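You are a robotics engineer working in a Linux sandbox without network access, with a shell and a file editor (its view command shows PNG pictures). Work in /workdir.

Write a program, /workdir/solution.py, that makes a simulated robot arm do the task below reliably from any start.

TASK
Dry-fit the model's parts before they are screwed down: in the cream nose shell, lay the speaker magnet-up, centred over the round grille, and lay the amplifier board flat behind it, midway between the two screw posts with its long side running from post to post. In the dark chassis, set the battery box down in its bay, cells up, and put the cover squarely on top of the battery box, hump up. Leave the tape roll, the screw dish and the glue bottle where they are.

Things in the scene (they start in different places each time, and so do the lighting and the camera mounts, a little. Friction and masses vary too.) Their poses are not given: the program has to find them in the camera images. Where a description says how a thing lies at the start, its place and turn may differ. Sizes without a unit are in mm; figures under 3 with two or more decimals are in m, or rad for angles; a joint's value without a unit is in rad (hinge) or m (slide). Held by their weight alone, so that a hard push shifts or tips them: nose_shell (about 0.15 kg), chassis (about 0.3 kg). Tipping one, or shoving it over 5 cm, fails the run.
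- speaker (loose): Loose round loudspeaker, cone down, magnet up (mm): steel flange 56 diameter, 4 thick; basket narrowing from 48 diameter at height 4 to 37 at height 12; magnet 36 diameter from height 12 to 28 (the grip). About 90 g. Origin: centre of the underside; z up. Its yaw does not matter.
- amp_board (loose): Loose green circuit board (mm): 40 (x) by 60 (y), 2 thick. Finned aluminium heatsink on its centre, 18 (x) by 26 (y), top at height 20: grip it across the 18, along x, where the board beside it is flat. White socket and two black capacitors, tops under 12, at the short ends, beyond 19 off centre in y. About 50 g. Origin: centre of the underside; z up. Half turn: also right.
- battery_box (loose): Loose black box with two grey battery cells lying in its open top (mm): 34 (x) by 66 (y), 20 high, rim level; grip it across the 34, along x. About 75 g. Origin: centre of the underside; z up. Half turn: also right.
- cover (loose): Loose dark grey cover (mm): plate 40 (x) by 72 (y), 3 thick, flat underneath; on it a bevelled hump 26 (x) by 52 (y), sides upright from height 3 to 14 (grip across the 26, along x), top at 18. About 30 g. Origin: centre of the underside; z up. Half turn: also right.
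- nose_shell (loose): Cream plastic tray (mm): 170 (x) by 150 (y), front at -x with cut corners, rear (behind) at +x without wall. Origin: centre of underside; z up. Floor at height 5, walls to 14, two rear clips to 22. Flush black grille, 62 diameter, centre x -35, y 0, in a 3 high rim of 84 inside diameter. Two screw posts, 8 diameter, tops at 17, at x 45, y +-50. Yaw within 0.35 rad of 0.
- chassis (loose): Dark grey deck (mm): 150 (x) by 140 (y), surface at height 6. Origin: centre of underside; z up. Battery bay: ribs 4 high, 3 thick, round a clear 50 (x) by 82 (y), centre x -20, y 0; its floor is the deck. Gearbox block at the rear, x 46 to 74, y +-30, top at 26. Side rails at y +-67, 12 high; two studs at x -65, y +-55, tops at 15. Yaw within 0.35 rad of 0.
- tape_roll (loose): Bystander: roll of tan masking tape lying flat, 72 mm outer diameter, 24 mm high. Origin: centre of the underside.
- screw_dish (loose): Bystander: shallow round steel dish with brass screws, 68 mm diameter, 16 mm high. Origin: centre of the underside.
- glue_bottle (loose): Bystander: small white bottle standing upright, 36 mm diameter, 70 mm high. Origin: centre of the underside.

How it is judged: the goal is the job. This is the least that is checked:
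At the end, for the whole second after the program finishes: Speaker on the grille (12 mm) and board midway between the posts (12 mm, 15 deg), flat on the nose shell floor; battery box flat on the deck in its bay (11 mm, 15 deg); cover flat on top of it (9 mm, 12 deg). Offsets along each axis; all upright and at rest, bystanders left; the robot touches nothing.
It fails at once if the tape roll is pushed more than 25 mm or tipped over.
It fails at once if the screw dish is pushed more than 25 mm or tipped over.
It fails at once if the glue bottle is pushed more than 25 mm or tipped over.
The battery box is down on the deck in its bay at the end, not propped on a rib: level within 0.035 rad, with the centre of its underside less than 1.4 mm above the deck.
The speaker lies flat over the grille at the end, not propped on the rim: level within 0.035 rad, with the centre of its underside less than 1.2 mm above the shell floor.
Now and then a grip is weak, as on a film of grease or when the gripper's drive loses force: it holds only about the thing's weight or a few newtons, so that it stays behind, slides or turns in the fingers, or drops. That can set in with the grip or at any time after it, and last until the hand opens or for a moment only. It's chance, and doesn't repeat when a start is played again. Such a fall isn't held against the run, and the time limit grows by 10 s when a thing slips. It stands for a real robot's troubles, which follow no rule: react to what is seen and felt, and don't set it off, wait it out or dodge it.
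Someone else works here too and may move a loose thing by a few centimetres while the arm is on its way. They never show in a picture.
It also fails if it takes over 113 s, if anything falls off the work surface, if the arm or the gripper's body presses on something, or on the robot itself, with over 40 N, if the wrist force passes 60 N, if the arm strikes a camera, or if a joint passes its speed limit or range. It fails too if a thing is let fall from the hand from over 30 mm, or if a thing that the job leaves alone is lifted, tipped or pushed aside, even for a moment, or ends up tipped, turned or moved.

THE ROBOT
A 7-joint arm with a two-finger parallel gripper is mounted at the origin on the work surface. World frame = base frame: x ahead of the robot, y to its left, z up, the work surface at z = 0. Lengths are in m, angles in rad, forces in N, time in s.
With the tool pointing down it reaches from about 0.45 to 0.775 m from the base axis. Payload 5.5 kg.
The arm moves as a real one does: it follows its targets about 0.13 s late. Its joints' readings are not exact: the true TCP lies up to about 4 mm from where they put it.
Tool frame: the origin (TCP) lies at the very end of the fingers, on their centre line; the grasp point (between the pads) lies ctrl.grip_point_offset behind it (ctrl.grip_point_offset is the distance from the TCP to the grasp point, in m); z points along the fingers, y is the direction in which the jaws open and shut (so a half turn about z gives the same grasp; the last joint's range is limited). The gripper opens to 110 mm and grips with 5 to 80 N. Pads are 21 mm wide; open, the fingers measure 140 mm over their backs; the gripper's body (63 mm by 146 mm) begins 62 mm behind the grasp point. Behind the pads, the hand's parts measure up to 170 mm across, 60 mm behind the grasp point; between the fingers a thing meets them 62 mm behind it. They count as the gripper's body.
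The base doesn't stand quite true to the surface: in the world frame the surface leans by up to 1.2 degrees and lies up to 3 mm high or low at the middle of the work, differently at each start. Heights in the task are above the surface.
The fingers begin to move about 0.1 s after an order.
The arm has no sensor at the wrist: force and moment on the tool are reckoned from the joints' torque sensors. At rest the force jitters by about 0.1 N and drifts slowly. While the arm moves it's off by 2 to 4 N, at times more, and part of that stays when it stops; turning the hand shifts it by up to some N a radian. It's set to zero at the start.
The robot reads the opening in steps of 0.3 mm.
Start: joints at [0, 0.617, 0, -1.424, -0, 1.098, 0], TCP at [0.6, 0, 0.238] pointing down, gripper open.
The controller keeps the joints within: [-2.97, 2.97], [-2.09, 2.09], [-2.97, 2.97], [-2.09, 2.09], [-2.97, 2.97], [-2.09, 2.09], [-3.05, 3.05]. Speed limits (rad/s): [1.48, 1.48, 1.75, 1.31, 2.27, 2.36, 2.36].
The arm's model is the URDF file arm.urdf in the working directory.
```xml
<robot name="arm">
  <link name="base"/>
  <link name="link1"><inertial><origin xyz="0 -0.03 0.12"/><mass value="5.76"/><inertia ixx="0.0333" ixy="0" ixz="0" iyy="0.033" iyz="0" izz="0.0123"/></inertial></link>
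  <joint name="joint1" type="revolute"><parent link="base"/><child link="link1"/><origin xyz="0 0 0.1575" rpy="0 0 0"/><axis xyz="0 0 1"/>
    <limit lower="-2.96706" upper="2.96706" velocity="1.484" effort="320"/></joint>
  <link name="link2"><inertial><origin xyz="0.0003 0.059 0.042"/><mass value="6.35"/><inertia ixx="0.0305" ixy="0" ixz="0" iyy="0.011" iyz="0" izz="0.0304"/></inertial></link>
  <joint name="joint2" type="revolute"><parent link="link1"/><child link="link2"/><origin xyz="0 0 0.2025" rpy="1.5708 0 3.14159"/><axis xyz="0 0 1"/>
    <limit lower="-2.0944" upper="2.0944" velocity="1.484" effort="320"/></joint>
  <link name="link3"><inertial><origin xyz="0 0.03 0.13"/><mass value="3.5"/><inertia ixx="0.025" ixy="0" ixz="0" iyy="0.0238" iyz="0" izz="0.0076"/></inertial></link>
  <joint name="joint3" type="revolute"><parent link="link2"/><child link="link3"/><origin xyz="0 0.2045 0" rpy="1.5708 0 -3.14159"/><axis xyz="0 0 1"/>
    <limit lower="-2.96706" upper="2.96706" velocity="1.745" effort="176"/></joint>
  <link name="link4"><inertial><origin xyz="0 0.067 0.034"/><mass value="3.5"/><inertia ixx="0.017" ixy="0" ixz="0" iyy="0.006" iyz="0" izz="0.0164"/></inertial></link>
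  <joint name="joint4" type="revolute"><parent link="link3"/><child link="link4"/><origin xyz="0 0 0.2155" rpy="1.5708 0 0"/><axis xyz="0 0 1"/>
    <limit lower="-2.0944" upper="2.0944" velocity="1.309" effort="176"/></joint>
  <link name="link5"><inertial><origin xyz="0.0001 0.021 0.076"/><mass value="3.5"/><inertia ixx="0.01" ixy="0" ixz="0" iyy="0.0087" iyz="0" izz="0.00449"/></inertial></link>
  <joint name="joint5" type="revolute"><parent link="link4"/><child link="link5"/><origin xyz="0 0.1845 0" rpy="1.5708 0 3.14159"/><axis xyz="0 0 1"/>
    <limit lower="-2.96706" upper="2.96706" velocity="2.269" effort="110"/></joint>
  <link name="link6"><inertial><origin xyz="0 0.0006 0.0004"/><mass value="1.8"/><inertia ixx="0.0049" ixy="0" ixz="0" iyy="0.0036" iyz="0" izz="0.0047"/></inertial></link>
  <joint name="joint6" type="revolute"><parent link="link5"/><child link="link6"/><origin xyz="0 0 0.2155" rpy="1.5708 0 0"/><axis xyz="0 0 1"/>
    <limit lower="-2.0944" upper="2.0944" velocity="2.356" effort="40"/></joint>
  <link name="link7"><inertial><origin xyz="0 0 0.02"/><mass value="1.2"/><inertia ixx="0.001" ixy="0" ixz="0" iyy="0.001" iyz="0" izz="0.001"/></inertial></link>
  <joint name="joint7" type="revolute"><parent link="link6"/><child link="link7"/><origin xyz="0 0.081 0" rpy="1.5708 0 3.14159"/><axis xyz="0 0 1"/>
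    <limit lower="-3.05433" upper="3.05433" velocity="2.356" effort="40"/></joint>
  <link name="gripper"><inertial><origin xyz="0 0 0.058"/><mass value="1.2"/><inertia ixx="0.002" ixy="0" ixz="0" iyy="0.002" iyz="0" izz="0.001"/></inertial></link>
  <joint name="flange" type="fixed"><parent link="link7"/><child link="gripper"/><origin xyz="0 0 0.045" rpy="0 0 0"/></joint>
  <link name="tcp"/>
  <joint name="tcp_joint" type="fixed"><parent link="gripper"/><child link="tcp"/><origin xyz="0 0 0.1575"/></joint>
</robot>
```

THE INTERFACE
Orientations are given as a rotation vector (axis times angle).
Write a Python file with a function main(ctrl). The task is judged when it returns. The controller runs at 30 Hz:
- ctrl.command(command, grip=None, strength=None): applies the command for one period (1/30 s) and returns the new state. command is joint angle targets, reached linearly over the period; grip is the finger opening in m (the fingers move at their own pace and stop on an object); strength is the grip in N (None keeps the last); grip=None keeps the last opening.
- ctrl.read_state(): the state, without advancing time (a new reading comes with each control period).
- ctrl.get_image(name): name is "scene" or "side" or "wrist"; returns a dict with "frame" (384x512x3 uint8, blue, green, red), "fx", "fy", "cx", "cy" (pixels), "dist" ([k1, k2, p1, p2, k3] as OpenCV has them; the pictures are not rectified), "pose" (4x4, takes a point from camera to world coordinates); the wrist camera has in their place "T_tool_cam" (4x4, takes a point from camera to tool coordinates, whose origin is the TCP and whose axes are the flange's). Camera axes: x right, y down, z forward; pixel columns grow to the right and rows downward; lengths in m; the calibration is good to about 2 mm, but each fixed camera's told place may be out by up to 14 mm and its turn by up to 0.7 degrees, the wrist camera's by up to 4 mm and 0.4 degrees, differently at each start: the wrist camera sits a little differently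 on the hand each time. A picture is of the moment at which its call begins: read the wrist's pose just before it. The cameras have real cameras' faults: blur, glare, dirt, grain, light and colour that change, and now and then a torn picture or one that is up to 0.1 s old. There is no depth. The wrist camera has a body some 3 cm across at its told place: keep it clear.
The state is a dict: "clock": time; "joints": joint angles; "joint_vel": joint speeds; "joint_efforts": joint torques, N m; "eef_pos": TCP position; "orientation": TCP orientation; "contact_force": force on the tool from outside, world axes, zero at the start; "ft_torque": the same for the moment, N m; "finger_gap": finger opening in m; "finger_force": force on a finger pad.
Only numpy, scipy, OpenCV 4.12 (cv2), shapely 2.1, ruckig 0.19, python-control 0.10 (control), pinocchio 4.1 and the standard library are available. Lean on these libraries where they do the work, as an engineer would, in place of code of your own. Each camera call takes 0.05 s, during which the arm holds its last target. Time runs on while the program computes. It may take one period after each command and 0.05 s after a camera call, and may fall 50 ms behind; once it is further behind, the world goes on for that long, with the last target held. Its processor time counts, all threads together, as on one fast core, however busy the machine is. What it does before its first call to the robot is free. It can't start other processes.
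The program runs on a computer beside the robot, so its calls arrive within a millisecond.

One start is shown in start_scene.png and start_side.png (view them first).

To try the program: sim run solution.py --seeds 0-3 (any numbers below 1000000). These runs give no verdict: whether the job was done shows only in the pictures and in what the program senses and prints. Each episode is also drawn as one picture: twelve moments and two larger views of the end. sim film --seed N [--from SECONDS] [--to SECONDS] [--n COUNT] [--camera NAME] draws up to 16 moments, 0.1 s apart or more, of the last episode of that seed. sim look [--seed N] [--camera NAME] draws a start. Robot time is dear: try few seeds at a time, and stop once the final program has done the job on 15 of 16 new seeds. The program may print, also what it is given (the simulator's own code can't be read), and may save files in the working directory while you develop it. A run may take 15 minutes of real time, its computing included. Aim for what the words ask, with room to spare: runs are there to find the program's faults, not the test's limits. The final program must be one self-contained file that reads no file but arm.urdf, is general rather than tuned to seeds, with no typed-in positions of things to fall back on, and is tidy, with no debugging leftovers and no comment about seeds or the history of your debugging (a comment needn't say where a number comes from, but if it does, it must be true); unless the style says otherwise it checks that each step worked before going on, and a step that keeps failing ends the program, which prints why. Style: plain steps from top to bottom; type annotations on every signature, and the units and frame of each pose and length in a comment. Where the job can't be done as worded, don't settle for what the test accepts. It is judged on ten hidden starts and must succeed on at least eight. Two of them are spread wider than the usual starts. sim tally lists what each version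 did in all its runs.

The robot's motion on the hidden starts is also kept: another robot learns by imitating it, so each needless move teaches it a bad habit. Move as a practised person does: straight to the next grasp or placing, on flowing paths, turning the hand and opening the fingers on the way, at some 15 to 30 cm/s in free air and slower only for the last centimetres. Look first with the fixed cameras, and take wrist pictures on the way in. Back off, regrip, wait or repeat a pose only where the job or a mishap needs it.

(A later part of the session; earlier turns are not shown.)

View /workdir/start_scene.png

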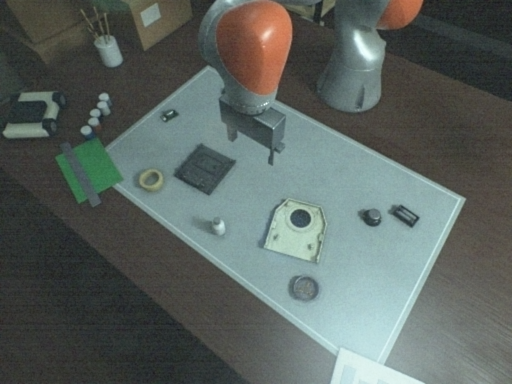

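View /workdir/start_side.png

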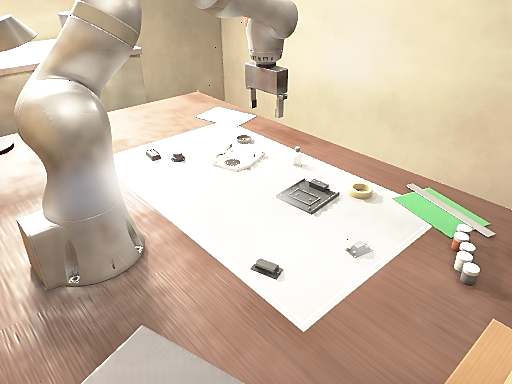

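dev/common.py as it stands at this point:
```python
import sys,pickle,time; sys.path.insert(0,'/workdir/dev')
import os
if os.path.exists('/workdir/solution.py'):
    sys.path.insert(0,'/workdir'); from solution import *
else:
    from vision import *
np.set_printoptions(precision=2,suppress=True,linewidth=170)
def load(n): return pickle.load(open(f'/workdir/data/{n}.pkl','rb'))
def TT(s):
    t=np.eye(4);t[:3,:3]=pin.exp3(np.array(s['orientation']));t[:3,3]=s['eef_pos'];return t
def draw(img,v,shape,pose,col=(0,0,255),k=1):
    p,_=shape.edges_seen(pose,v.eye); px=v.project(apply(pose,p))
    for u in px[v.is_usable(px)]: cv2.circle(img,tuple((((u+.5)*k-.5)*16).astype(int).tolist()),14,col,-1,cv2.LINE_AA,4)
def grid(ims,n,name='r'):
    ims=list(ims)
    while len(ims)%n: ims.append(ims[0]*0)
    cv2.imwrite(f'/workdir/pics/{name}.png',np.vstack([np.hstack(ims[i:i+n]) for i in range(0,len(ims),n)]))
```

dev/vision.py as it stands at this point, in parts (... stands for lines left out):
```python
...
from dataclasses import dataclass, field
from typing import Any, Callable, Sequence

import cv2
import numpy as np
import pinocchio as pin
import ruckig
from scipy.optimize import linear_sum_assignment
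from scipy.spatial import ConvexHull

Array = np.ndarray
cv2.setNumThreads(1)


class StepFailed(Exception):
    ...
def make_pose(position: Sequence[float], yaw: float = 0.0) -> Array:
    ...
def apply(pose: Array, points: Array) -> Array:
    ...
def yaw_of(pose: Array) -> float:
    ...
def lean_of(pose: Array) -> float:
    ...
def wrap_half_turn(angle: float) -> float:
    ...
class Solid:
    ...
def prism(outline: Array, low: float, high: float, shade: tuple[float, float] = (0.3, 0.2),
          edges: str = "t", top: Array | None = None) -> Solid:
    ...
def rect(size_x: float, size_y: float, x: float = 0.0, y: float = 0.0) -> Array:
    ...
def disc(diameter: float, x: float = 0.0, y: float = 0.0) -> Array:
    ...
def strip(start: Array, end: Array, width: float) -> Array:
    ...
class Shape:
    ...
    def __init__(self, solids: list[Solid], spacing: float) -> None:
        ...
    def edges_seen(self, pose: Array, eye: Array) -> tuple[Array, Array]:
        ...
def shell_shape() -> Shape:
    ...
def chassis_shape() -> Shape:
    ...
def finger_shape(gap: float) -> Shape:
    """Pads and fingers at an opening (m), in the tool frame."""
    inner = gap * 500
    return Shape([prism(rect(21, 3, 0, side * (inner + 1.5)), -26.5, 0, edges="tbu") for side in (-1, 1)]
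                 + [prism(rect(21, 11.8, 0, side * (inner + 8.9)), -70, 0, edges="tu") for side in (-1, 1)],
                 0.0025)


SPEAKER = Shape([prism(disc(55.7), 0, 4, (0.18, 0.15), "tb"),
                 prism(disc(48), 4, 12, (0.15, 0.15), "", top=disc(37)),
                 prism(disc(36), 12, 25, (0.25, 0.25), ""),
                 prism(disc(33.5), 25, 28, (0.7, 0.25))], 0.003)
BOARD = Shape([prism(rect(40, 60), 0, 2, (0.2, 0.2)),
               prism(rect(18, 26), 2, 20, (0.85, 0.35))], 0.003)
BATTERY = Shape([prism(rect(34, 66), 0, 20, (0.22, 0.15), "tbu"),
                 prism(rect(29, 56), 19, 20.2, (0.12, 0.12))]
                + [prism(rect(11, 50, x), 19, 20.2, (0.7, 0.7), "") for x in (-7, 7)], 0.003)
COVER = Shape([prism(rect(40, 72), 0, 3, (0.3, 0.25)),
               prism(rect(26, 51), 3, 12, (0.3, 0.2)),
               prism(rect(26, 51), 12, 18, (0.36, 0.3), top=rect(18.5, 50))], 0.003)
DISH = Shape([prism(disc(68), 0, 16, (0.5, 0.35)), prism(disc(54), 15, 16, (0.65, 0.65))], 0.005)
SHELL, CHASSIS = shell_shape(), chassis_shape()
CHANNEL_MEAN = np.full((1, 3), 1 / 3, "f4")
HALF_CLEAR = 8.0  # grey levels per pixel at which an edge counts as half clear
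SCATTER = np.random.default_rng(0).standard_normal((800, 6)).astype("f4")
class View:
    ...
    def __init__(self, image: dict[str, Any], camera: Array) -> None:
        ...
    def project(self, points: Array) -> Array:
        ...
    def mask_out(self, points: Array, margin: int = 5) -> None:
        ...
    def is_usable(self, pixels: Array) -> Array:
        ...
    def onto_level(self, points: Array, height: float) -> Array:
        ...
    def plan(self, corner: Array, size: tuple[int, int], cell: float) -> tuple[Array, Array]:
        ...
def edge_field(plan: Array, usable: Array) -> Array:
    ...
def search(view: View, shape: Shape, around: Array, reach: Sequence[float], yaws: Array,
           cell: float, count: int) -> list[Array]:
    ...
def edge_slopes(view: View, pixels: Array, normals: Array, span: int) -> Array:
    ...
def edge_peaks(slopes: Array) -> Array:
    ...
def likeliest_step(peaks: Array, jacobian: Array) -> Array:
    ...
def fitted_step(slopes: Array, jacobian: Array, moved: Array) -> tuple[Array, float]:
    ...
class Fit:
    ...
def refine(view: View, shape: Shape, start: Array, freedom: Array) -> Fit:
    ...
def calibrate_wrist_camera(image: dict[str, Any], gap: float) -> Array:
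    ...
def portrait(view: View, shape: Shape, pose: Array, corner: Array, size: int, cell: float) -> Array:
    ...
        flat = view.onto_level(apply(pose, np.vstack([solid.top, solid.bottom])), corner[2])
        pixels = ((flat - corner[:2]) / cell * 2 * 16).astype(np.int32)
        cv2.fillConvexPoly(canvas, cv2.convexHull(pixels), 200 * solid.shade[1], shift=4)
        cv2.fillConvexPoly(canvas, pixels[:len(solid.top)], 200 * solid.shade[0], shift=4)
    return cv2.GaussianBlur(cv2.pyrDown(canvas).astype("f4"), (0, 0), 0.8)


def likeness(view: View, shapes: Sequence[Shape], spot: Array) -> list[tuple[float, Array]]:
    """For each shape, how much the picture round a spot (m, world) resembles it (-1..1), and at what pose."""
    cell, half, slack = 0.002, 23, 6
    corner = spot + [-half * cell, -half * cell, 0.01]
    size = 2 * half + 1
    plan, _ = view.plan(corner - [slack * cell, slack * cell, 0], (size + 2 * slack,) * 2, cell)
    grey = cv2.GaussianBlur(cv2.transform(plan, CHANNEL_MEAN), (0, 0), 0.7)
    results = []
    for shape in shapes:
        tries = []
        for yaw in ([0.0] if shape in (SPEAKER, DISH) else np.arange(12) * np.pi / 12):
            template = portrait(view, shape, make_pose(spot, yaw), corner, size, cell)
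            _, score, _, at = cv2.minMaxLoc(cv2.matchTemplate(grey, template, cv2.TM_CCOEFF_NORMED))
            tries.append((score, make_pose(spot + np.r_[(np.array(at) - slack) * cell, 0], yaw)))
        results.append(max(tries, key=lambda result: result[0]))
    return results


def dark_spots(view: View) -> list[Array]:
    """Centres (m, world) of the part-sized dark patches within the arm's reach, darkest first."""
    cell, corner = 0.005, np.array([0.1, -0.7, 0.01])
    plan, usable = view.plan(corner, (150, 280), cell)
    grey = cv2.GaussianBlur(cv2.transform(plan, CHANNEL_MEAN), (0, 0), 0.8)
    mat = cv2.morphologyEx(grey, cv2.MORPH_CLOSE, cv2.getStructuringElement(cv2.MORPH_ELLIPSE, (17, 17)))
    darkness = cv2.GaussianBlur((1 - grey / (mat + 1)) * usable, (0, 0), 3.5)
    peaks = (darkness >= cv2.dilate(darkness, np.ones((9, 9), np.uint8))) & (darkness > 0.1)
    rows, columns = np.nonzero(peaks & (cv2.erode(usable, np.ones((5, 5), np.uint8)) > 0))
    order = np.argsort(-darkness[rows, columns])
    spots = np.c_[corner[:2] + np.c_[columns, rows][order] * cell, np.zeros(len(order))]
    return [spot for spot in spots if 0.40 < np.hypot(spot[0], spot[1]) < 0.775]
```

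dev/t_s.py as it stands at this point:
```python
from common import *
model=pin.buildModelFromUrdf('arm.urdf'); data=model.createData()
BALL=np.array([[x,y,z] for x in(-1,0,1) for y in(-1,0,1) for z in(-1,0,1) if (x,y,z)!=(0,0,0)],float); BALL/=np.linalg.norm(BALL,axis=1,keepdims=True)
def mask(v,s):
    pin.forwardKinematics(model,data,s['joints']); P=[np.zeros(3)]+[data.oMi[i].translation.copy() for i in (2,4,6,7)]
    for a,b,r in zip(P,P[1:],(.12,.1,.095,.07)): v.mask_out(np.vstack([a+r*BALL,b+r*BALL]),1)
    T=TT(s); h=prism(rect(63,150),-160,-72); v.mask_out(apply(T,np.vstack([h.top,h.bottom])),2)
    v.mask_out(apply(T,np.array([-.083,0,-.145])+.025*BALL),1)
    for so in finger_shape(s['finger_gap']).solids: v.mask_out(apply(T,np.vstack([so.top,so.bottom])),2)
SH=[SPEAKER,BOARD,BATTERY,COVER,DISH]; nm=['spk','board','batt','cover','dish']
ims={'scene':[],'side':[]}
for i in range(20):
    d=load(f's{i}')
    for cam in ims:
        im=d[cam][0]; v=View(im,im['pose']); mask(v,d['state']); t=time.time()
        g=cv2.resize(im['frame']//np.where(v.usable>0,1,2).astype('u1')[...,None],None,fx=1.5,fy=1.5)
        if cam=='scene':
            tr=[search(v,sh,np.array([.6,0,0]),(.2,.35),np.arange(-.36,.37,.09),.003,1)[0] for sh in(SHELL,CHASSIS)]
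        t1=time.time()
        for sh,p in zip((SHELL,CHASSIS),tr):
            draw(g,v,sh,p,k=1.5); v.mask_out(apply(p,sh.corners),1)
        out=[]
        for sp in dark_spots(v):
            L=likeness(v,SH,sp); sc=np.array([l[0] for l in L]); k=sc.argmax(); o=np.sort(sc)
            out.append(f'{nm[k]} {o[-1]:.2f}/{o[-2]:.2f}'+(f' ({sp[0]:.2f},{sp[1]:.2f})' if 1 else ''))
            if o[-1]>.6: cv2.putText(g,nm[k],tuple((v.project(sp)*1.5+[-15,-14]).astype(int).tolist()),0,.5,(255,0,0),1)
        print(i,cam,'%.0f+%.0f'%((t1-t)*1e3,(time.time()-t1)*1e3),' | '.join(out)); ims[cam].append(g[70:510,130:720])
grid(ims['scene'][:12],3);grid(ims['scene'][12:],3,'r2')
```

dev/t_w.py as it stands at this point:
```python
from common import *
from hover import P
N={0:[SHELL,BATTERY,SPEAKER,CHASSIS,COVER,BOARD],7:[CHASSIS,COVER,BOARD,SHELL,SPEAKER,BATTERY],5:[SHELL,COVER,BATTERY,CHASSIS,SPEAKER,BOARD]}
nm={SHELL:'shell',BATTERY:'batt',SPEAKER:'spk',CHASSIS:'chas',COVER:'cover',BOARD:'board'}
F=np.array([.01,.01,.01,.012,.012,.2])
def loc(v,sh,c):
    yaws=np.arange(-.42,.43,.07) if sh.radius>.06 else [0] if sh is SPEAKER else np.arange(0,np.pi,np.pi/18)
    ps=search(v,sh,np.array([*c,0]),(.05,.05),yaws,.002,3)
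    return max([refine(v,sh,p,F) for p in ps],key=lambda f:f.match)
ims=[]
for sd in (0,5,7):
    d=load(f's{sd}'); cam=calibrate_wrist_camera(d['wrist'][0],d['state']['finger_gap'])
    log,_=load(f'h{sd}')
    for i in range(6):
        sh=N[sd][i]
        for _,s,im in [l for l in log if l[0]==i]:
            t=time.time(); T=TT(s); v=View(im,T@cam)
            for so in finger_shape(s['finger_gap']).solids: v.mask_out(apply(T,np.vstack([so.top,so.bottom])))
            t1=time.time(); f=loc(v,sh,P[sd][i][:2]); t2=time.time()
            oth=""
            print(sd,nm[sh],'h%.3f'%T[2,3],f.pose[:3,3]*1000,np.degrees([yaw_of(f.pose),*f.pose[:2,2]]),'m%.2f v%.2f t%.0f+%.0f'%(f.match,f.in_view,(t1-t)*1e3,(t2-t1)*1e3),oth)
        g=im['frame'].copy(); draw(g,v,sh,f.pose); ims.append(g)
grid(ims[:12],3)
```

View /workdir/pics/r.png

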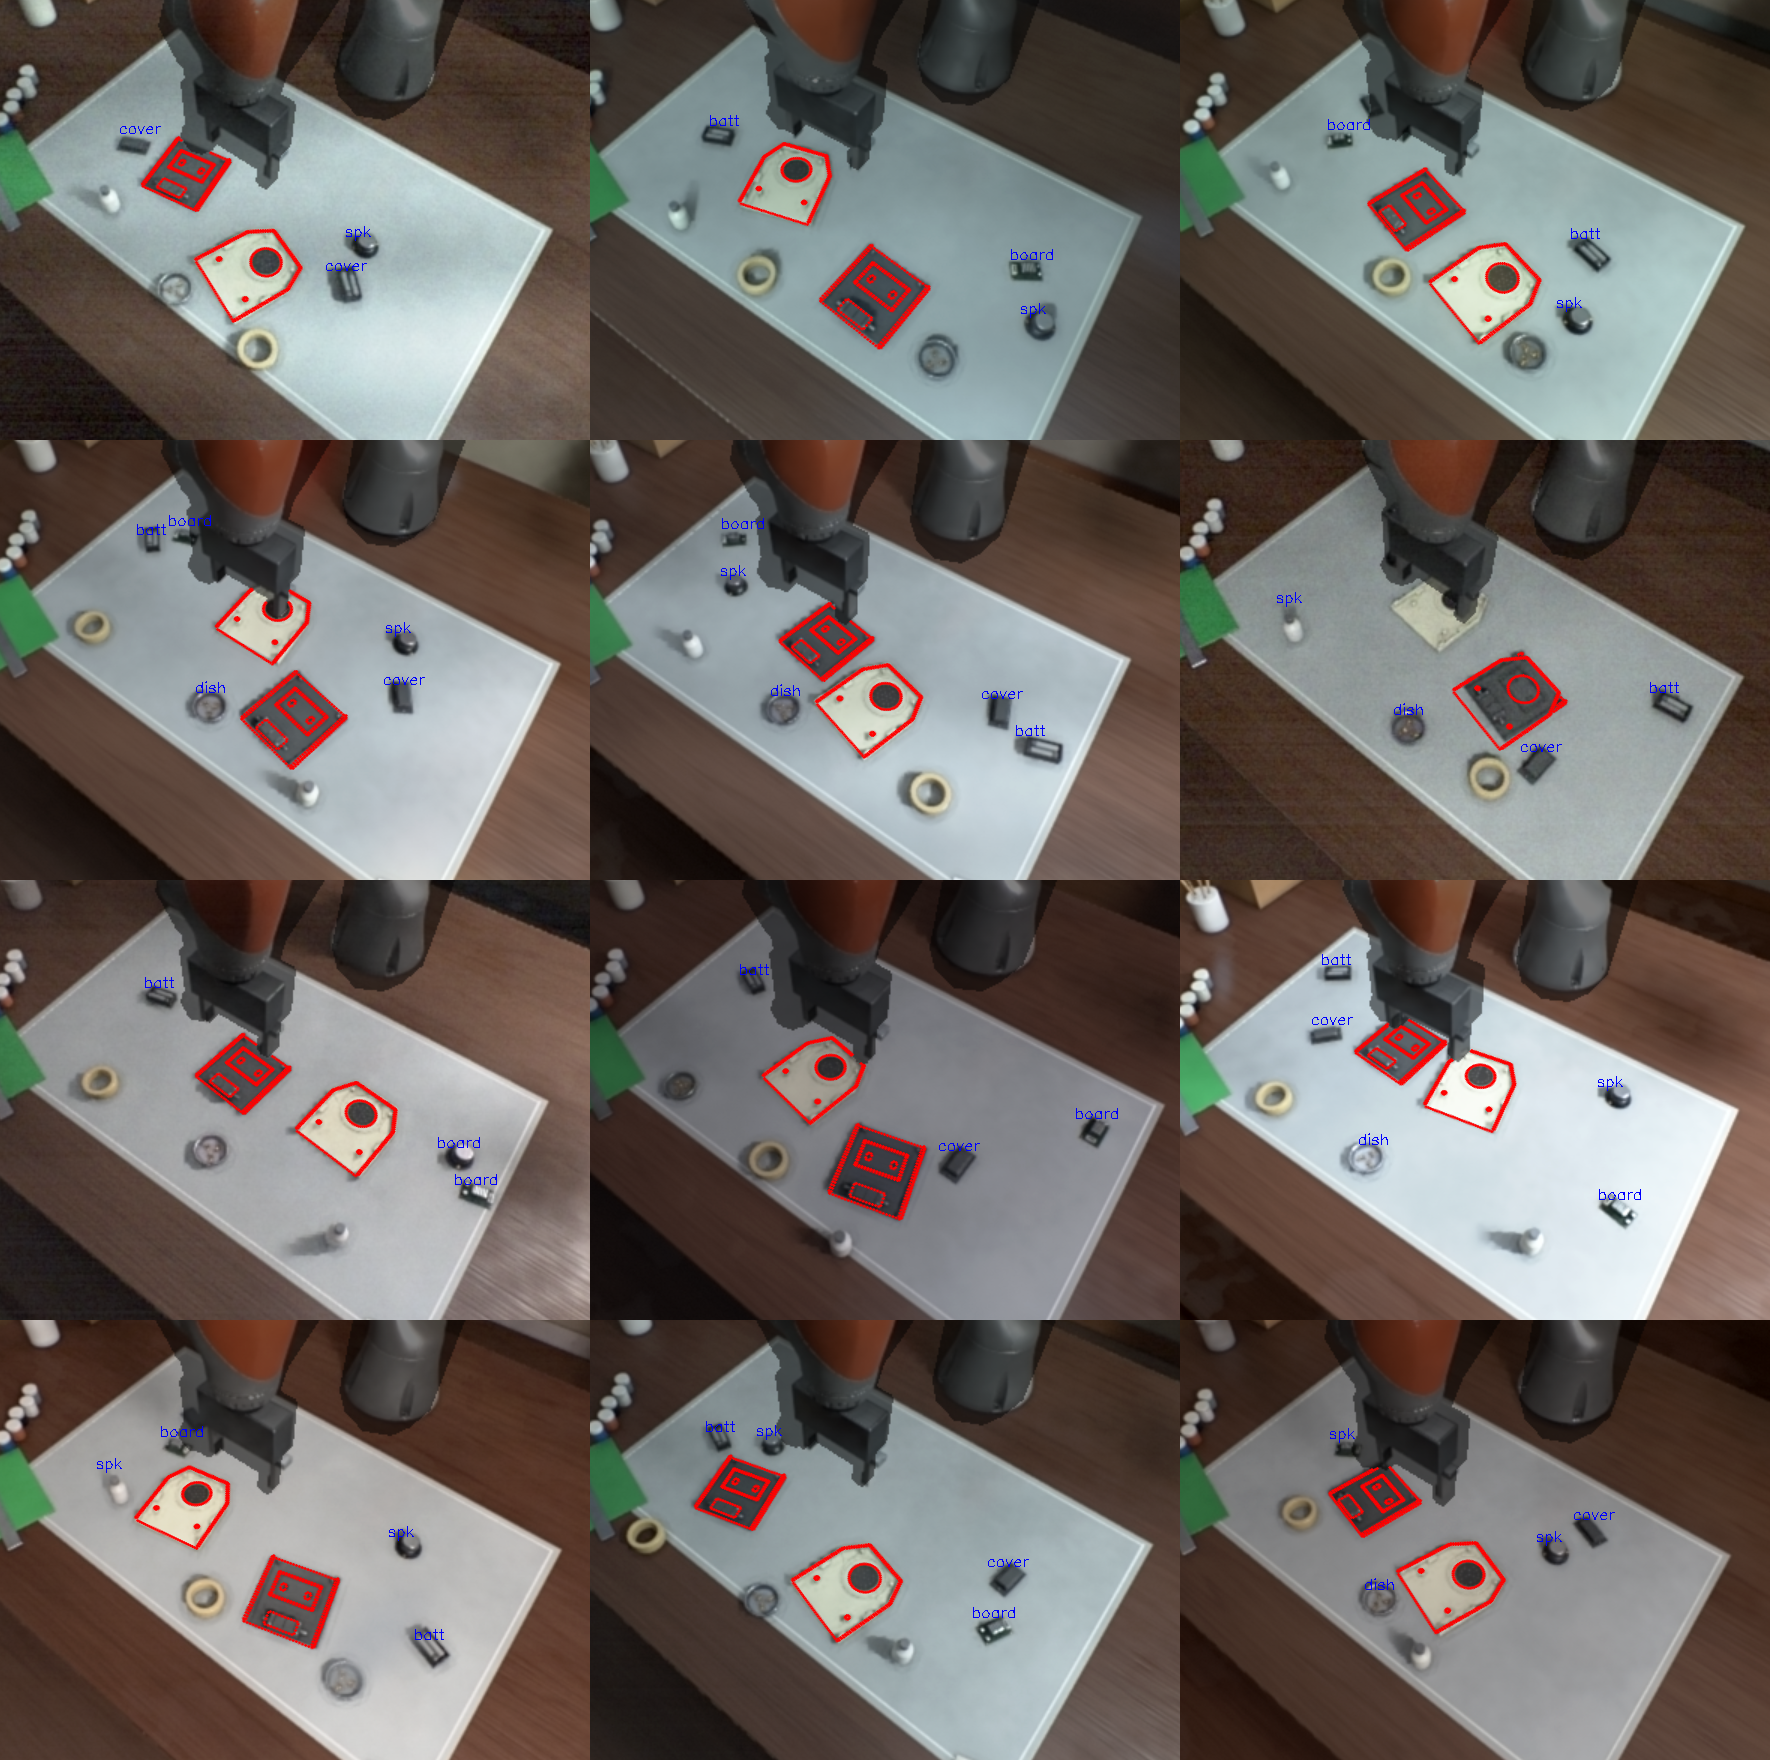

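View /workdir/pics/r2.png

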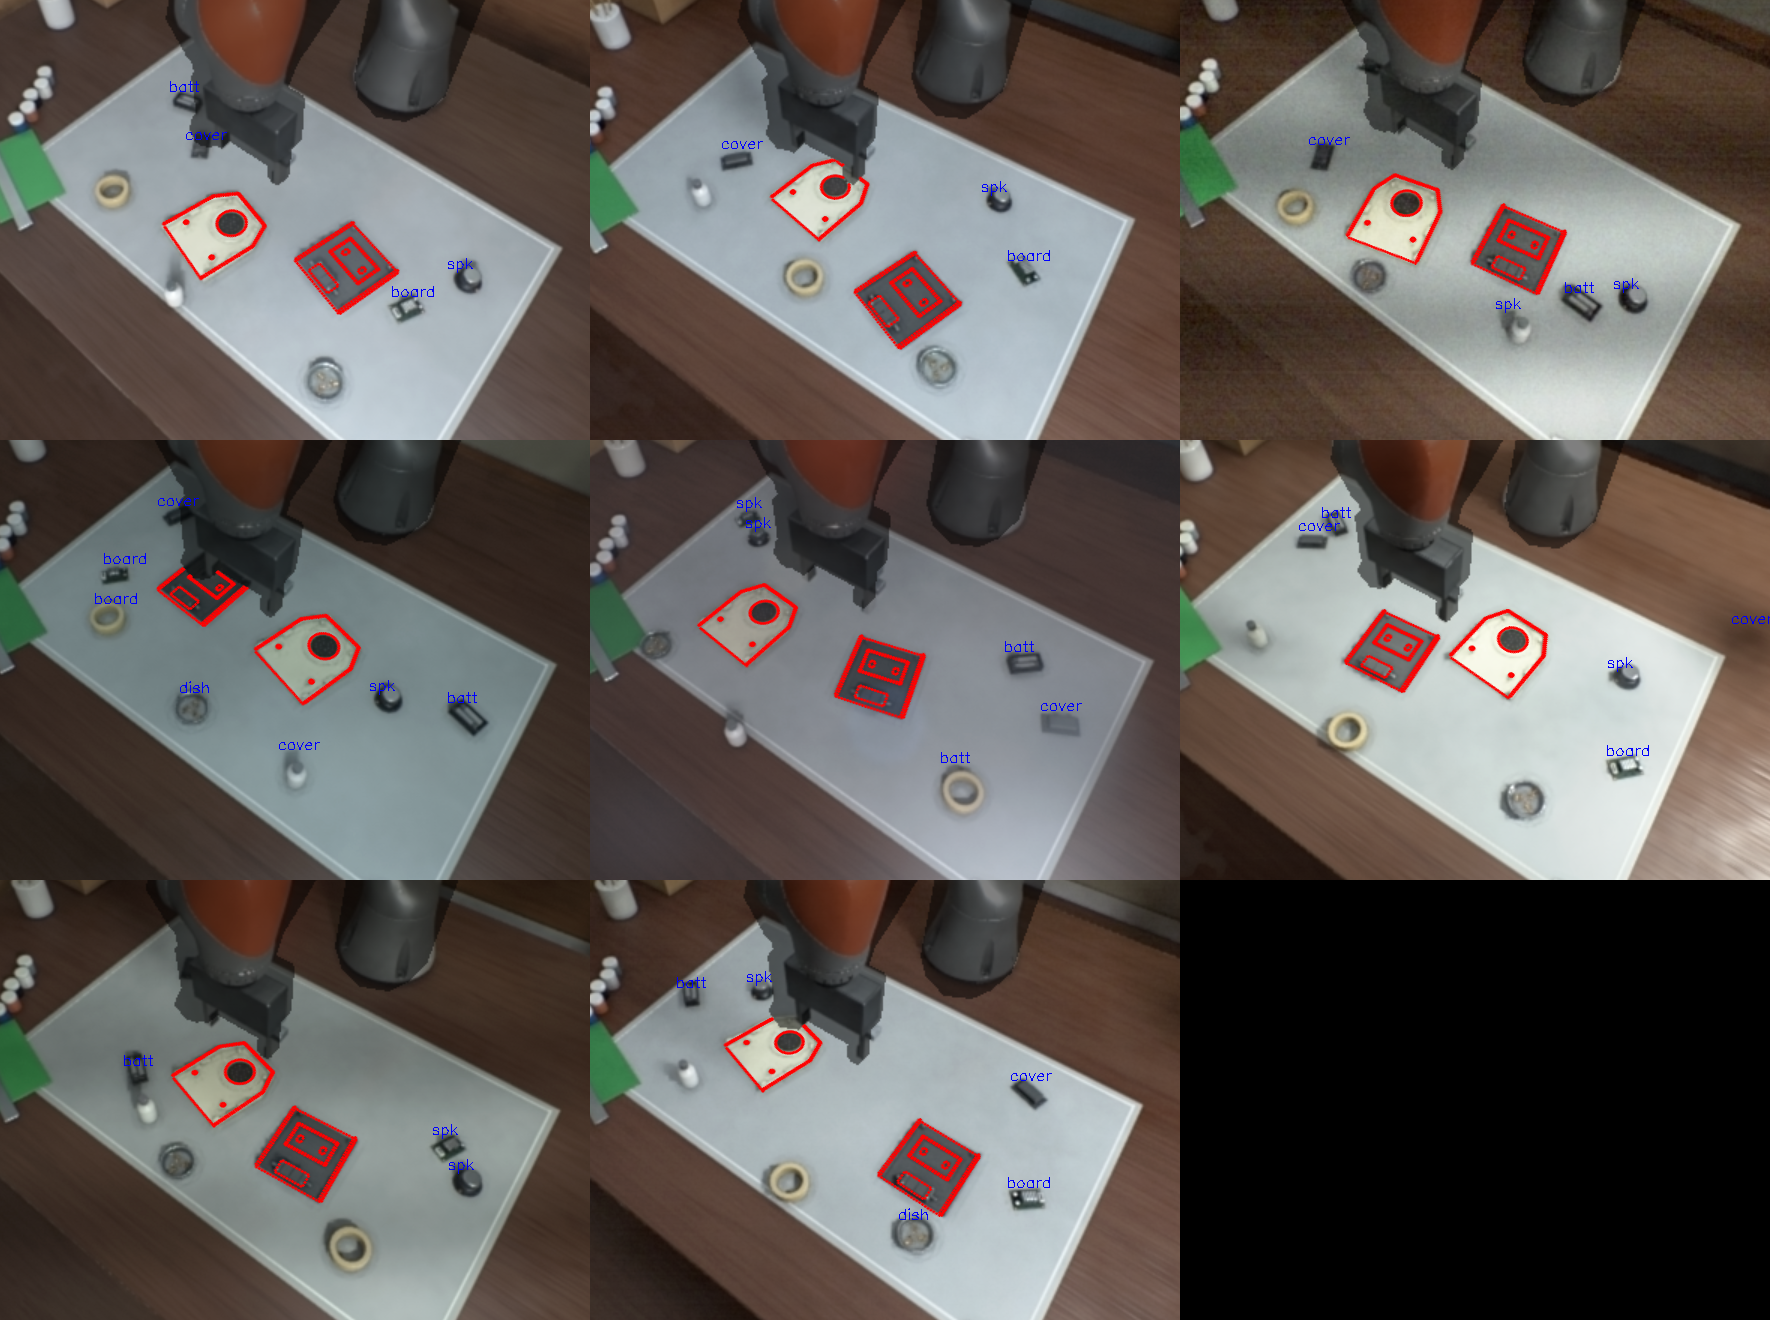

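```bash
cd /workdir; export OMP_NUM_THREADS=1 OPENBLAS_NUM_THREADS=1; python3 - <<'E'
s=open('dev/vision.py').read()
a=s.index('def likeness'); b=s.index('def dark_spots')
s=s[:a]+'''def likeness(view: View, shapes: Sequence[Shape], spot: Array) -> tuple[Array, list[Array]]:
    """For each shape, how much the picture round a spot (m, world) resembles it (up to 1), and at what pose."""
    cell, half, slack = 0.002, 23, 5
    size, corner = 2 * half + 1, spot + [-half * cell, -half * cell, 0.01]
    plan, usable = view.plan(corner - [slack * cell, slack * cell, 0], (size + 2 * slack,) * 2, cell)
    grey = cv2.GaussianBlur(cv2.transform(plan, CHANNEL_MEAN), (0, 0), 0.7)
    window = np.hypot(*np.mgrid[-half:half + 1, -half:half + 1]) <= half - 1
    patches, weights = (sliding_window_view(layer, (size, size))[:, :, window].reshape(-1, window.sum())
                        for layer in (grey, usable.astype("f4")))
    counts = weights.sum(axis=1, keepdims=True) + 1e-3
    patches = (patches - (patches * weights).sum(axis=1, keepdims=True) / counts) * weights
    patches /= np.linalg.norm(patches, axis=1, keepdims=True) + 1e-3
    scores, poses = [], []
    for shape in shapes:
        yaws = [0.0] if shape in (SPEAKER, DISH) else np.arange(12) * np.pi / 12
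        looks = np.array([portrait(view, shape, make_pose(spot, yaw), corner, size, cell)[window] for yaw in yaws]).T
        spread = np.sqrt(np.maximum(weights @ looks ** 2 - (weights @ looks) ** 2 / counts, 1.0))
        correlation = patches @ looks / spread
        shift, turn = np.unravel_index(correlation.argmax(), correlation.shape)
        row, column = divmod(shift, 2 * slack + 1)
        scores.append(correlation[shift, turn])
        poses.append(make_pose(spot + np.array([column - slack, row - slack, 0]) * cell, yaws[turn]))
    near = np.pad(window, slack) & (usable > 0)
    low, high = np.percentile(grey[near], (15, 70))
    tint = np.log(plan[near & (grey <= low)].mean(axis=0) / plan[near & (grey >= high)].mean(axis=0))
    global GREEN
    GREEN = tint[1] - (tint[0] + tint[2]) / 2
    return np.array(scores), poses


'''+s[b:]
s=s.replace('from scipy.optimize','from numpy.lib.stride_tricks import sliding_window_view\nfrom scipy.optimize')
s=s.replace('''               prism(rect(18, 26), 2, 20, (0.85, 0.35))], 0.003)''','''               prism(rect(20, 7, 0, -24.5), 2, 10, (0.55, 0.25), ""),
               prism(rect(20, 7, 0, 24.5), 2, 10, (0.55, 0.25), ""),
               prism(rect(18, 26), 2, 20, (0.75, 0.3))], 0.003)''')
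s=s.replace('[prism(rect(11, 50, x), 19, 20.2, (0.7, 0.7), "") for x in (-7, 7)]','[prism(rect(10, 48, x), 16, 17, (0.7, 0.7), "") for x in (-7, 7)]')
open('dev/vision.py','w').write(s)
s=open('dev/t_s.py').read()
s=s.replace("L=likeness(v,SH,sp); sc=np.array([l[0] for l in L]);","sc,_=likeness(v,SH,sp);")
s=s.replace("out.append(f'{nm[k]} {o[-1]:.2f}/{o[-2]:.2f}'","o[-1]>.68 and out.append(f'{nm[k]} {o[-1]:.2f}/{o[-2]:.2f} g{vision.GREEN:.2f}'").replace('from common import *','from common import *\nimport vision')
s=s.replace("tr=[search(v,sh,np.array([.6,0,0]),(.2,.35),np.arange(-.36,.37,.09),.003,1)[0] for sh in(SHELL,CHASSIS)]","""tr=[]
            for sh in (CHASSIS,SHELL):
                tr.insert(0,search(v,sh,np.array([.6,0,0]),(.2,.35),np.arange(-.36,.37,.09),.003,1)[0]); v.mask_out(apply(tr[0],sh.corners),2)""")
s+='''
for sd in (0,5,7):
    log,_=load(f'h{sd}')
    for i in range(6):
        _,s,im=[l for l in log if l[0]==i][2]; T=TT(s); v=View(im,T@im['T_tool_cam'])
        for so in finger_shape(s['finger_gap']).solids: v.mask_out(apply(T,np.vstack([so.top,so.bottom])))
        out=[];t=time.time()
        for sp in dark_spots(v):
            sc,_=likeness(v,SH,sp); k=sc.argmax(); o=np.sort(sc)
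            out.append(f'{nm[k]} {o[-1]:.2f}/{o[-2]:.2f} g{vision.GREEN:.2f}'+f' ({sp[0]:.2f},{sp[1]:.2f})')
        print(sd,i,int((time.time()-t)*1e3),' | '.join(out))
'''
open('dev/t_s.py','w').write(s)
E
python3 dev/t_s.py
```

```text
0 scene 117+75 board 0.82/0.81 g0.01 (0.48,0.23) | cover 0.96/0.87 g0.02 (0.58,-0.32) | cover 0.72/0.68 g0.02 (0.58,0.24)
0 side 3+57 spk 0.93/0.82 g-0.05 (0.47,0.22) | cover 0.94/0.84 g-0.00 (0.56,-0.34) | spk 0.78/0.76 g-0.07 (0.56,0.22) | board 0.86/0.80 g0.10 (0.37,-0.25) | cover 0.72/0.66 g-0.00 (0.70,-0.28)
1 scene 109+36 batt 0.85/0.55 g0.04 (0.57,-0.31) | board 0.87/0.79 g0.13 (0.48,0.38) | spk 0.88/0.71 g0.01 (0.57,0.44)
1 side 2+82 spk 0.90/0.85 g-0.02 (0.53,0.40) | cover 0.91/0.88 g-0.00 (0.33,-0.29) | board 0.84/0.78 g0.01 (0.71,0.29) | board 0.83/0.80 g0.10 (0.45,0.34)
2 scene 109+41 spk 0.89/0.80 g0.03 (0.61,0.35) | batt 0.87/0.80 g0.05 (0.46,0.30) | board 0.89/0.81 g0.15 (0.56,-0.28)
2 side 3+46 spk 0.94/0.82 g-0.05 (0.62,0.37) | cover 0.82/0.76 g-0.01 (0.41,-0.34) | board 0.86/0.78 g0.10 (0.55,-0.31) | board 0.74/0.74 g-0.01 (0.48,0.31)
3 scene 102+46 cover 0.93/0.87 g-0.02 (0.49,0.29) | spk 0.85/0.79 g-0.02 (0.39,0.24) | batt 0.69/0.58 g-0.00 (0.49,-0.38) | board 0.87/0.86 g0.12 (0.43,-0.33)
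3 side 2+46 spk 0.87/0.83 g-0.04 (0.35,0.20) | cover 0.86/0.81 g-0.03 (0.46,0.25) | cover 0.77/0.75 g0.00 (0.72,-0.00) | board 0.93/0.80 g0.14 (0.39,-0.36) | spk 0.72/0.70 g0.02 (0.44,-0.43)
4 scene 117+57 cover 0.93/0.86 g-0.01 (0.47,0.34) | spk 0.90/0.80 g0.00 (0.54,-0.30) | board 0.90/0.84 g0.06 (0.42,-0.40) | batt 0.72/0.71 g-0.02 (0.51,0.44) | dish 0.70/0.57 g-0.03 (0.71,-0.00)
4 side 3+61 spk 0.91/0.79 g0.03 (0.53,-0.31) | cover 0.79/0.74 g0.06 (0.47,0.33) | board 0.82/0.81 g-0.05 (0.72,0.00) | board 0.86/0.75 g0.16 (0.41,-0.41) | cover 0.74/0.63 g0.02 (0.70,-0.27)
5 scene 106+93 cover 0.95/0.86 g0.01 (0.65,0.29) | batt 0.86/0.66 g-0.02 (0.38,0.42) | dish 0.81/0.66 g-0.04 (0.74,0.06)
5 side 3+80 board 0.69/0.67 g-0.02 (0.65,0.31) | board 0.86/0.85 g-0.02 (0.42,-0.24) | board 0.89/0.78 g0.06 (0.30,-0.36) | board 0.70/0.56 g-0.07 (0.77,0.10) | cover 0.81/0.70 g-0.00 (0.70,-0.28) | cover 0.69/0.57 g-0.04 (0.17,-0.48)
6 scene 109+59 batt 0.87/0.75 g-0.01 (0.49,-0.32) | board 0.76/0.73 g-0.06 (0.46,0.42) | board 0.70/0.65 g0.05 (0.51,0.48)
6 side 3+59 spk 0.85/0.78 g-0.09 (0.46,0.45) | cover 0.81/0.75 g-0.01 (0.39,-0.22) | batt 0.81/0.51 g-0.01 (0.48,-0.31) | board 0.79/0.78 g-0.04 (0.74,0.05)
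7 scene 122+37 cover 0.91/0.82 g-0.02 (0.57,0.26) | board 0.92/0.82 g0.04 (0.34,0.44) | batt 0.83/0.68 g-0.03 (0.45,-0.34)
7 side 3+49 cover 0.89/0.86 g-0.03 (0.57,0.27) | spk 0.93/0.79 g0.01 (0.38,-0.24) | board 0.74/0.71 g0.01 (0.34,0.45)
8 scene 110+46 spk 0.84/0.84 g-0.01 (0.36,0.30) | cover 0.97/0.86 g-0.00 (0.57,-0.31) | batt 0.87/0.70 g-0.01 (0.41,-0.43) | board 0.89/0.78 g0.11 (0.59,0.40)
8 side 3+52 spk 0.88/0.81 g-0.07 (0.32,0.27) | cover 0.94/0.87 g-0.01 (0.54,-0.34) | batt 0.80/0.60 g-0.01 (0.37,-0.45) | spk 0.81/0.78 g-0.01 (0.73,-0.05) | cover 0.73/0.67 g0.02 (0.54,0.35) | cover 0.72/0.67 g0.01 (0.69,0.24)
9 scene 104+47 spk 0.87/0.77 g-0.04 (0.41,0.28) | board 0.89/0.81 g0.07 (0.50,-0.27) | batt 0.89/0.78 g-0.03 (0.58,0.42)
9 side 3+81 spk 0.88/0.87 g-0.04 (0.38,0.27) | board 0.86/0.77 g0.05 (0.47,-0.29) | board 0.78/0.70 g0.03 (0.74,0.04) | cover 0.93/0.85 g-0.02 (0.38,-0.32) | board 0.77/0.75 g-0.02 (0.54,0.38) | board 0.68/0.64 g-0.01 (0.68,0.29) | cover 0.79/0.69 g-0.01 (0.65,-0.29)
10 scene 109+40 cover 0.92/0.84 g-0.00 (0.48,0.33) | spk 0.93/0.82 g0.01 (0.52,-0.25) | batt 0.83/0.66 g0.01 (0.58,-0.35) | board 0.88/0.77 g0.09 (0.59,0.36)
10 side 2+67 cover 0.87/0.85 g-0.01 (0.47,0.35) | spk 0.90/0.75 g-0.01 (0.50,-0.26) | board 0.87/0.80 g0.04 (0.58,0.39) | cover 0.76/0.66 g-0.00 (0.72,0.25)
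11 scene 114+43 cover 0.95/0.87 g-0.02 (0.34,0.26) | spk 0.86/0.82 g-0.05 (0.44,0.22) | board 0.94/0.89 g0.08 (0.50,-0.31) | dish 0.68/0.57 g-0.01 (0.74,0.02)
11 side 3+83 board 0.92/0.80 g0.07 (0.49,-0.30) | spk 0.79/0.78 g-0.02 (0.77,0.05) | spk 0.80/0.79 g0.04 (0.72,-0.22) | spk 0.85/0.83 g-0.04 (0.44,0.24) | board 0.78/0.67 g0.02 (0.72,0.18) | cover 0.71/0.59 g0.00 (0.28,-0.58)
12 scene 112+32 spk 0.85/0.73 g-0.02 (0.44,0.40) | batt 0.93/0.71 g-0.00 (0.44,-0.35) | board 0.83/0.82 g-0.01 (0.53,-0.22) | board 0.85/0.73 g0.06 (0.56,0.34)
12 side 2+53 spk 0.92/0.82 g0.02 (0.38,0.40) | batt 0.81/0.60 g0.03 (0.41,-0.34) | board 0.81/0.75 g0.07 (0.51,0.33) | board 0.70/0.64 g0.05 (0.47,-0.23)
13 scene 96+39 cover 0.96/0.86 g-0.00 (0.57,-0.28) | spk 0.89/0.79 g-0.03 (0.34,0.27) | board 0.93/0.82 g0.12 (0.46,0.38)
13 side 2+56 spk 0.86/0.81 g-0.15 (0.33,0.26) | cover 0.90/0.88 g-0.01 (0.55,-0.30) | board 0.75/0.70 g0.13 (0.72,0.04) | batt 0.70/0.70 g-0.07 (0.34,-0.27) | board 0.82/0.72 g-0.00 (0.45,0.36) | cover 0.82/0.73 g-0.00 (0.66,-0.30)
14 scene 109+85 cover 0.98/0.88 g-0.01 (0.62,-0.26) | spk 0.93/0.83 g-0.04 (0.52,0.43) | batt 0.89/0.82 g-0.00 (0.58,0.35)
14 side 2+49 spk 0.91/0.83 g-0.05 (0.47,0.39) | batt 0.76/0.69 g-0.04 (0.55,0.31) | cover 0.88/0.82 g-0.02 (0.59,-0.30) | board 0.81/0.68 g0.07 (0.32,-0.40) | cover 0.87/0.79 g-0.00 (0.68,0.27)
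15 scene 112+70 batt 0.94/0.79 g0.03 (0.44,0.42) | board 0.89/0.83 g0.10 (0.59,-0.34) | spk 0.82/0.77 g0.02 (0.51,0.29) | spk 0.84/0.79 g0.02 (0.39,-0.36) | dish 0.71/0.64 g0.00 (0.73,-0.00)
15 side 3+78 spk 0.91/0.83 g-0.01 (0.48,0.26) | board 0.79/0.71 g0.00 (0.43,0.39) | board 0.83/0.78 g-0.00 (0.34,-0.40) | board 0.82/0.78 g0.08 (0.68,-0.28) | board 0.81/0.79 g0.02 (0.56,-0.38)
16 scene 107+42 spk 0.93/0.81 g-0.02 (0.44,-0.35) | board 0.85/0.82 g0.04 (0.40,-0.41) | batt 0.91/0.74 g-0.01 (0.40,0.32) | cover 0.94/0.85 g0.00 (0.48,0.43)
16 side 3+67 batt 0.80/0.57 g-0.08 (0.38,0.30) | cover 0.85/0.80 g-0.04 (0.46,0.42) | spk 0.84/0.81 g-0.03 (0.43,-0.39) | board 0.75/0.72 g0.06 (0.39,-0.45) | cover 0.69/0.59 g-0.04 (0.19,-0.37)
17 scene 127+44 cover 0.96/0.90 g0.01 (0.47,-0.40) | spk 0.90/0.83 g-0.00 (0.40,0.37) | batt 0.74/0.68 g0.01 (0.41,-0.38) | board 0.92/0.75 g0.08 (0.57,0.45) | cover 0.85/0.82 g0.00 (0.14,0.55)
17 side 2+62 spk 0.90/0.83 g-0.09 (0.36,0.36) | cover 0.95/0.83 g0.03 (0.43,-0.43) | board 0.88/0.78 g0.02 (0.55,0.44) | spk 0.68/0.68 g0.02 (0.34,-0.43)
18 scene 108+43 spk 0.91/0.82 g-0.01 (0.49,0.44) | batt 0.80/0.71 g0.01 (0.68,-0.21) | board 0.82/0.77 g0.08 (0.45,0.39)
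18 side 3+62 spk 0.85/0.84 g-0.06 (0.48,0.47) | board 0.72/0.69 g-0.01 (0.65,-0.24) | board 0.77/0.72 g0.02 (0.43,0.40) | cover 0.87/0.83 g-0.01 (0.34,-0.36) | cover 0.82/0.71 g0.01 (0.72,-0.14)
19 scene 109+56 cover 0.97/0.88 g0.00 (0.32,0.32) | spk 0.94/0.84 g-0.01 (0.44,-0.32) | batt 0.84/0.67 g-0.01 (0.56,-0.44) | board 0.89/0.79 g0.07 (0.55,0.42) | dish 0.73/0.67 g0.01 (0.72,0.28)
19 side 2+39 spk 0.95/0.81 g-0.02 (0.43,-0.34) | cover 0.74/0.70 g-0.03 (0.55,0.42) | batt 0.72/0.68 g-0.02 (0.53,-0.48) | board 0.76/0.74 g-0.13 (0.32,0.30)
0 0 28 spk 0.83/0.73 g-0.03 (0.65,0.09) | board 0.33/0.30 g0.00 (0.75,0.13)
0 1 22 spk 0.88/0.84 g-0.01 (0.49,0.23) | batt 0.65/0.64 g-0.01 (0.58,0.24)
0 2 22 spk 0.86/0.77 g-0.01 (0.49,0.23) | cover 0.57/0.47 g-0.00 (0.56,0.24)
0 3 31 cover 0.66/0.56 g-0.00 (0.64,-0.20) | cover 0.56/0.52 g-0.00 (0.56,-0.22) | cover 0.60/0.52 g-0.00 (0.52,-0.12)
0 4 31 cover 0.95/0.87 g-0.01 (0.59,-0.33) | cover 0.68/0.63 g-0.00 (0.55,-0.24) | cover 0.84/0.68 g-0.01 (0.65,-0.22)
0 5 13 board 0.83/0.71 g0.17 (0.39,-0.24)
5 0 24 spk 0.86/0.73 g-0.05 (0.44,-0.05) | cover 0.47/0.47 g0.01 (0.53,-0.00)
5 1 43 cover 0.92/0.90 g-0.00 (0.64,0.30) | cover 0.63/0.56 g-0.00 (0.60,0.20) | batt 0.59/0.52 g-0.01 (0.53,0.25) | board 0.56/0.53 g-0.01 (0.69,0.24)
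5 2 17 batt 0.68/0.60 g-0.01 (0.37,0.43)
5 3 38 cover 0.61/0.53 g-0.01 (0.58,0.13) | cover 0.70/0.59 g-0.01 (0.53,0.24) | cover 0.52/0.50 g-0.00 (0.52,0.14)
5 4 35 spk 0.87/0.77 g-0.02 (0.43,-0.26) | board 0.71/0.64 g0.00 (0.51,-0.16) | board 0.65/0.60 g-0.00 (0.42,-0.14)
5 5 15 board 0.89/0.77 g0.26 (0.31,-0.36)
7 0 47 board 0.55/0.53 g-0.01 (0.71,0.21) | cover 0.66/0.60 g-0.01 (0.63,0.07) | board 0.55/0.52 g-0.01 (0.60,0.18) | cover 0.56/0.54 g-0.01 (0.65,0.18) | cover 0.60/0.53 g-0.01 (0.72,0.14)
7 1 33 batt 0.88/0.86 g-0.00 (0.58,0.25) | cover 0.93/0.84 g-0.01 (0.60,0.17) | batt 0.68/0.60 g-0.00 (0.68,0.21)
7 2 15 board 0.91/0.78 g0.16 (0.34,0.44)
7 3 24 spk 0.83/0.72 g-0.08 (0.55,-0.07) | cover 0.47/0.38 g-0.01 (0.56,-0.01)
7 4 14 spk 0.79/0.74 g-0.01 (0.41,-0.25)
7 5 15 batt 0.79/0.76 g-0.00 (0.46,-0.37)
```

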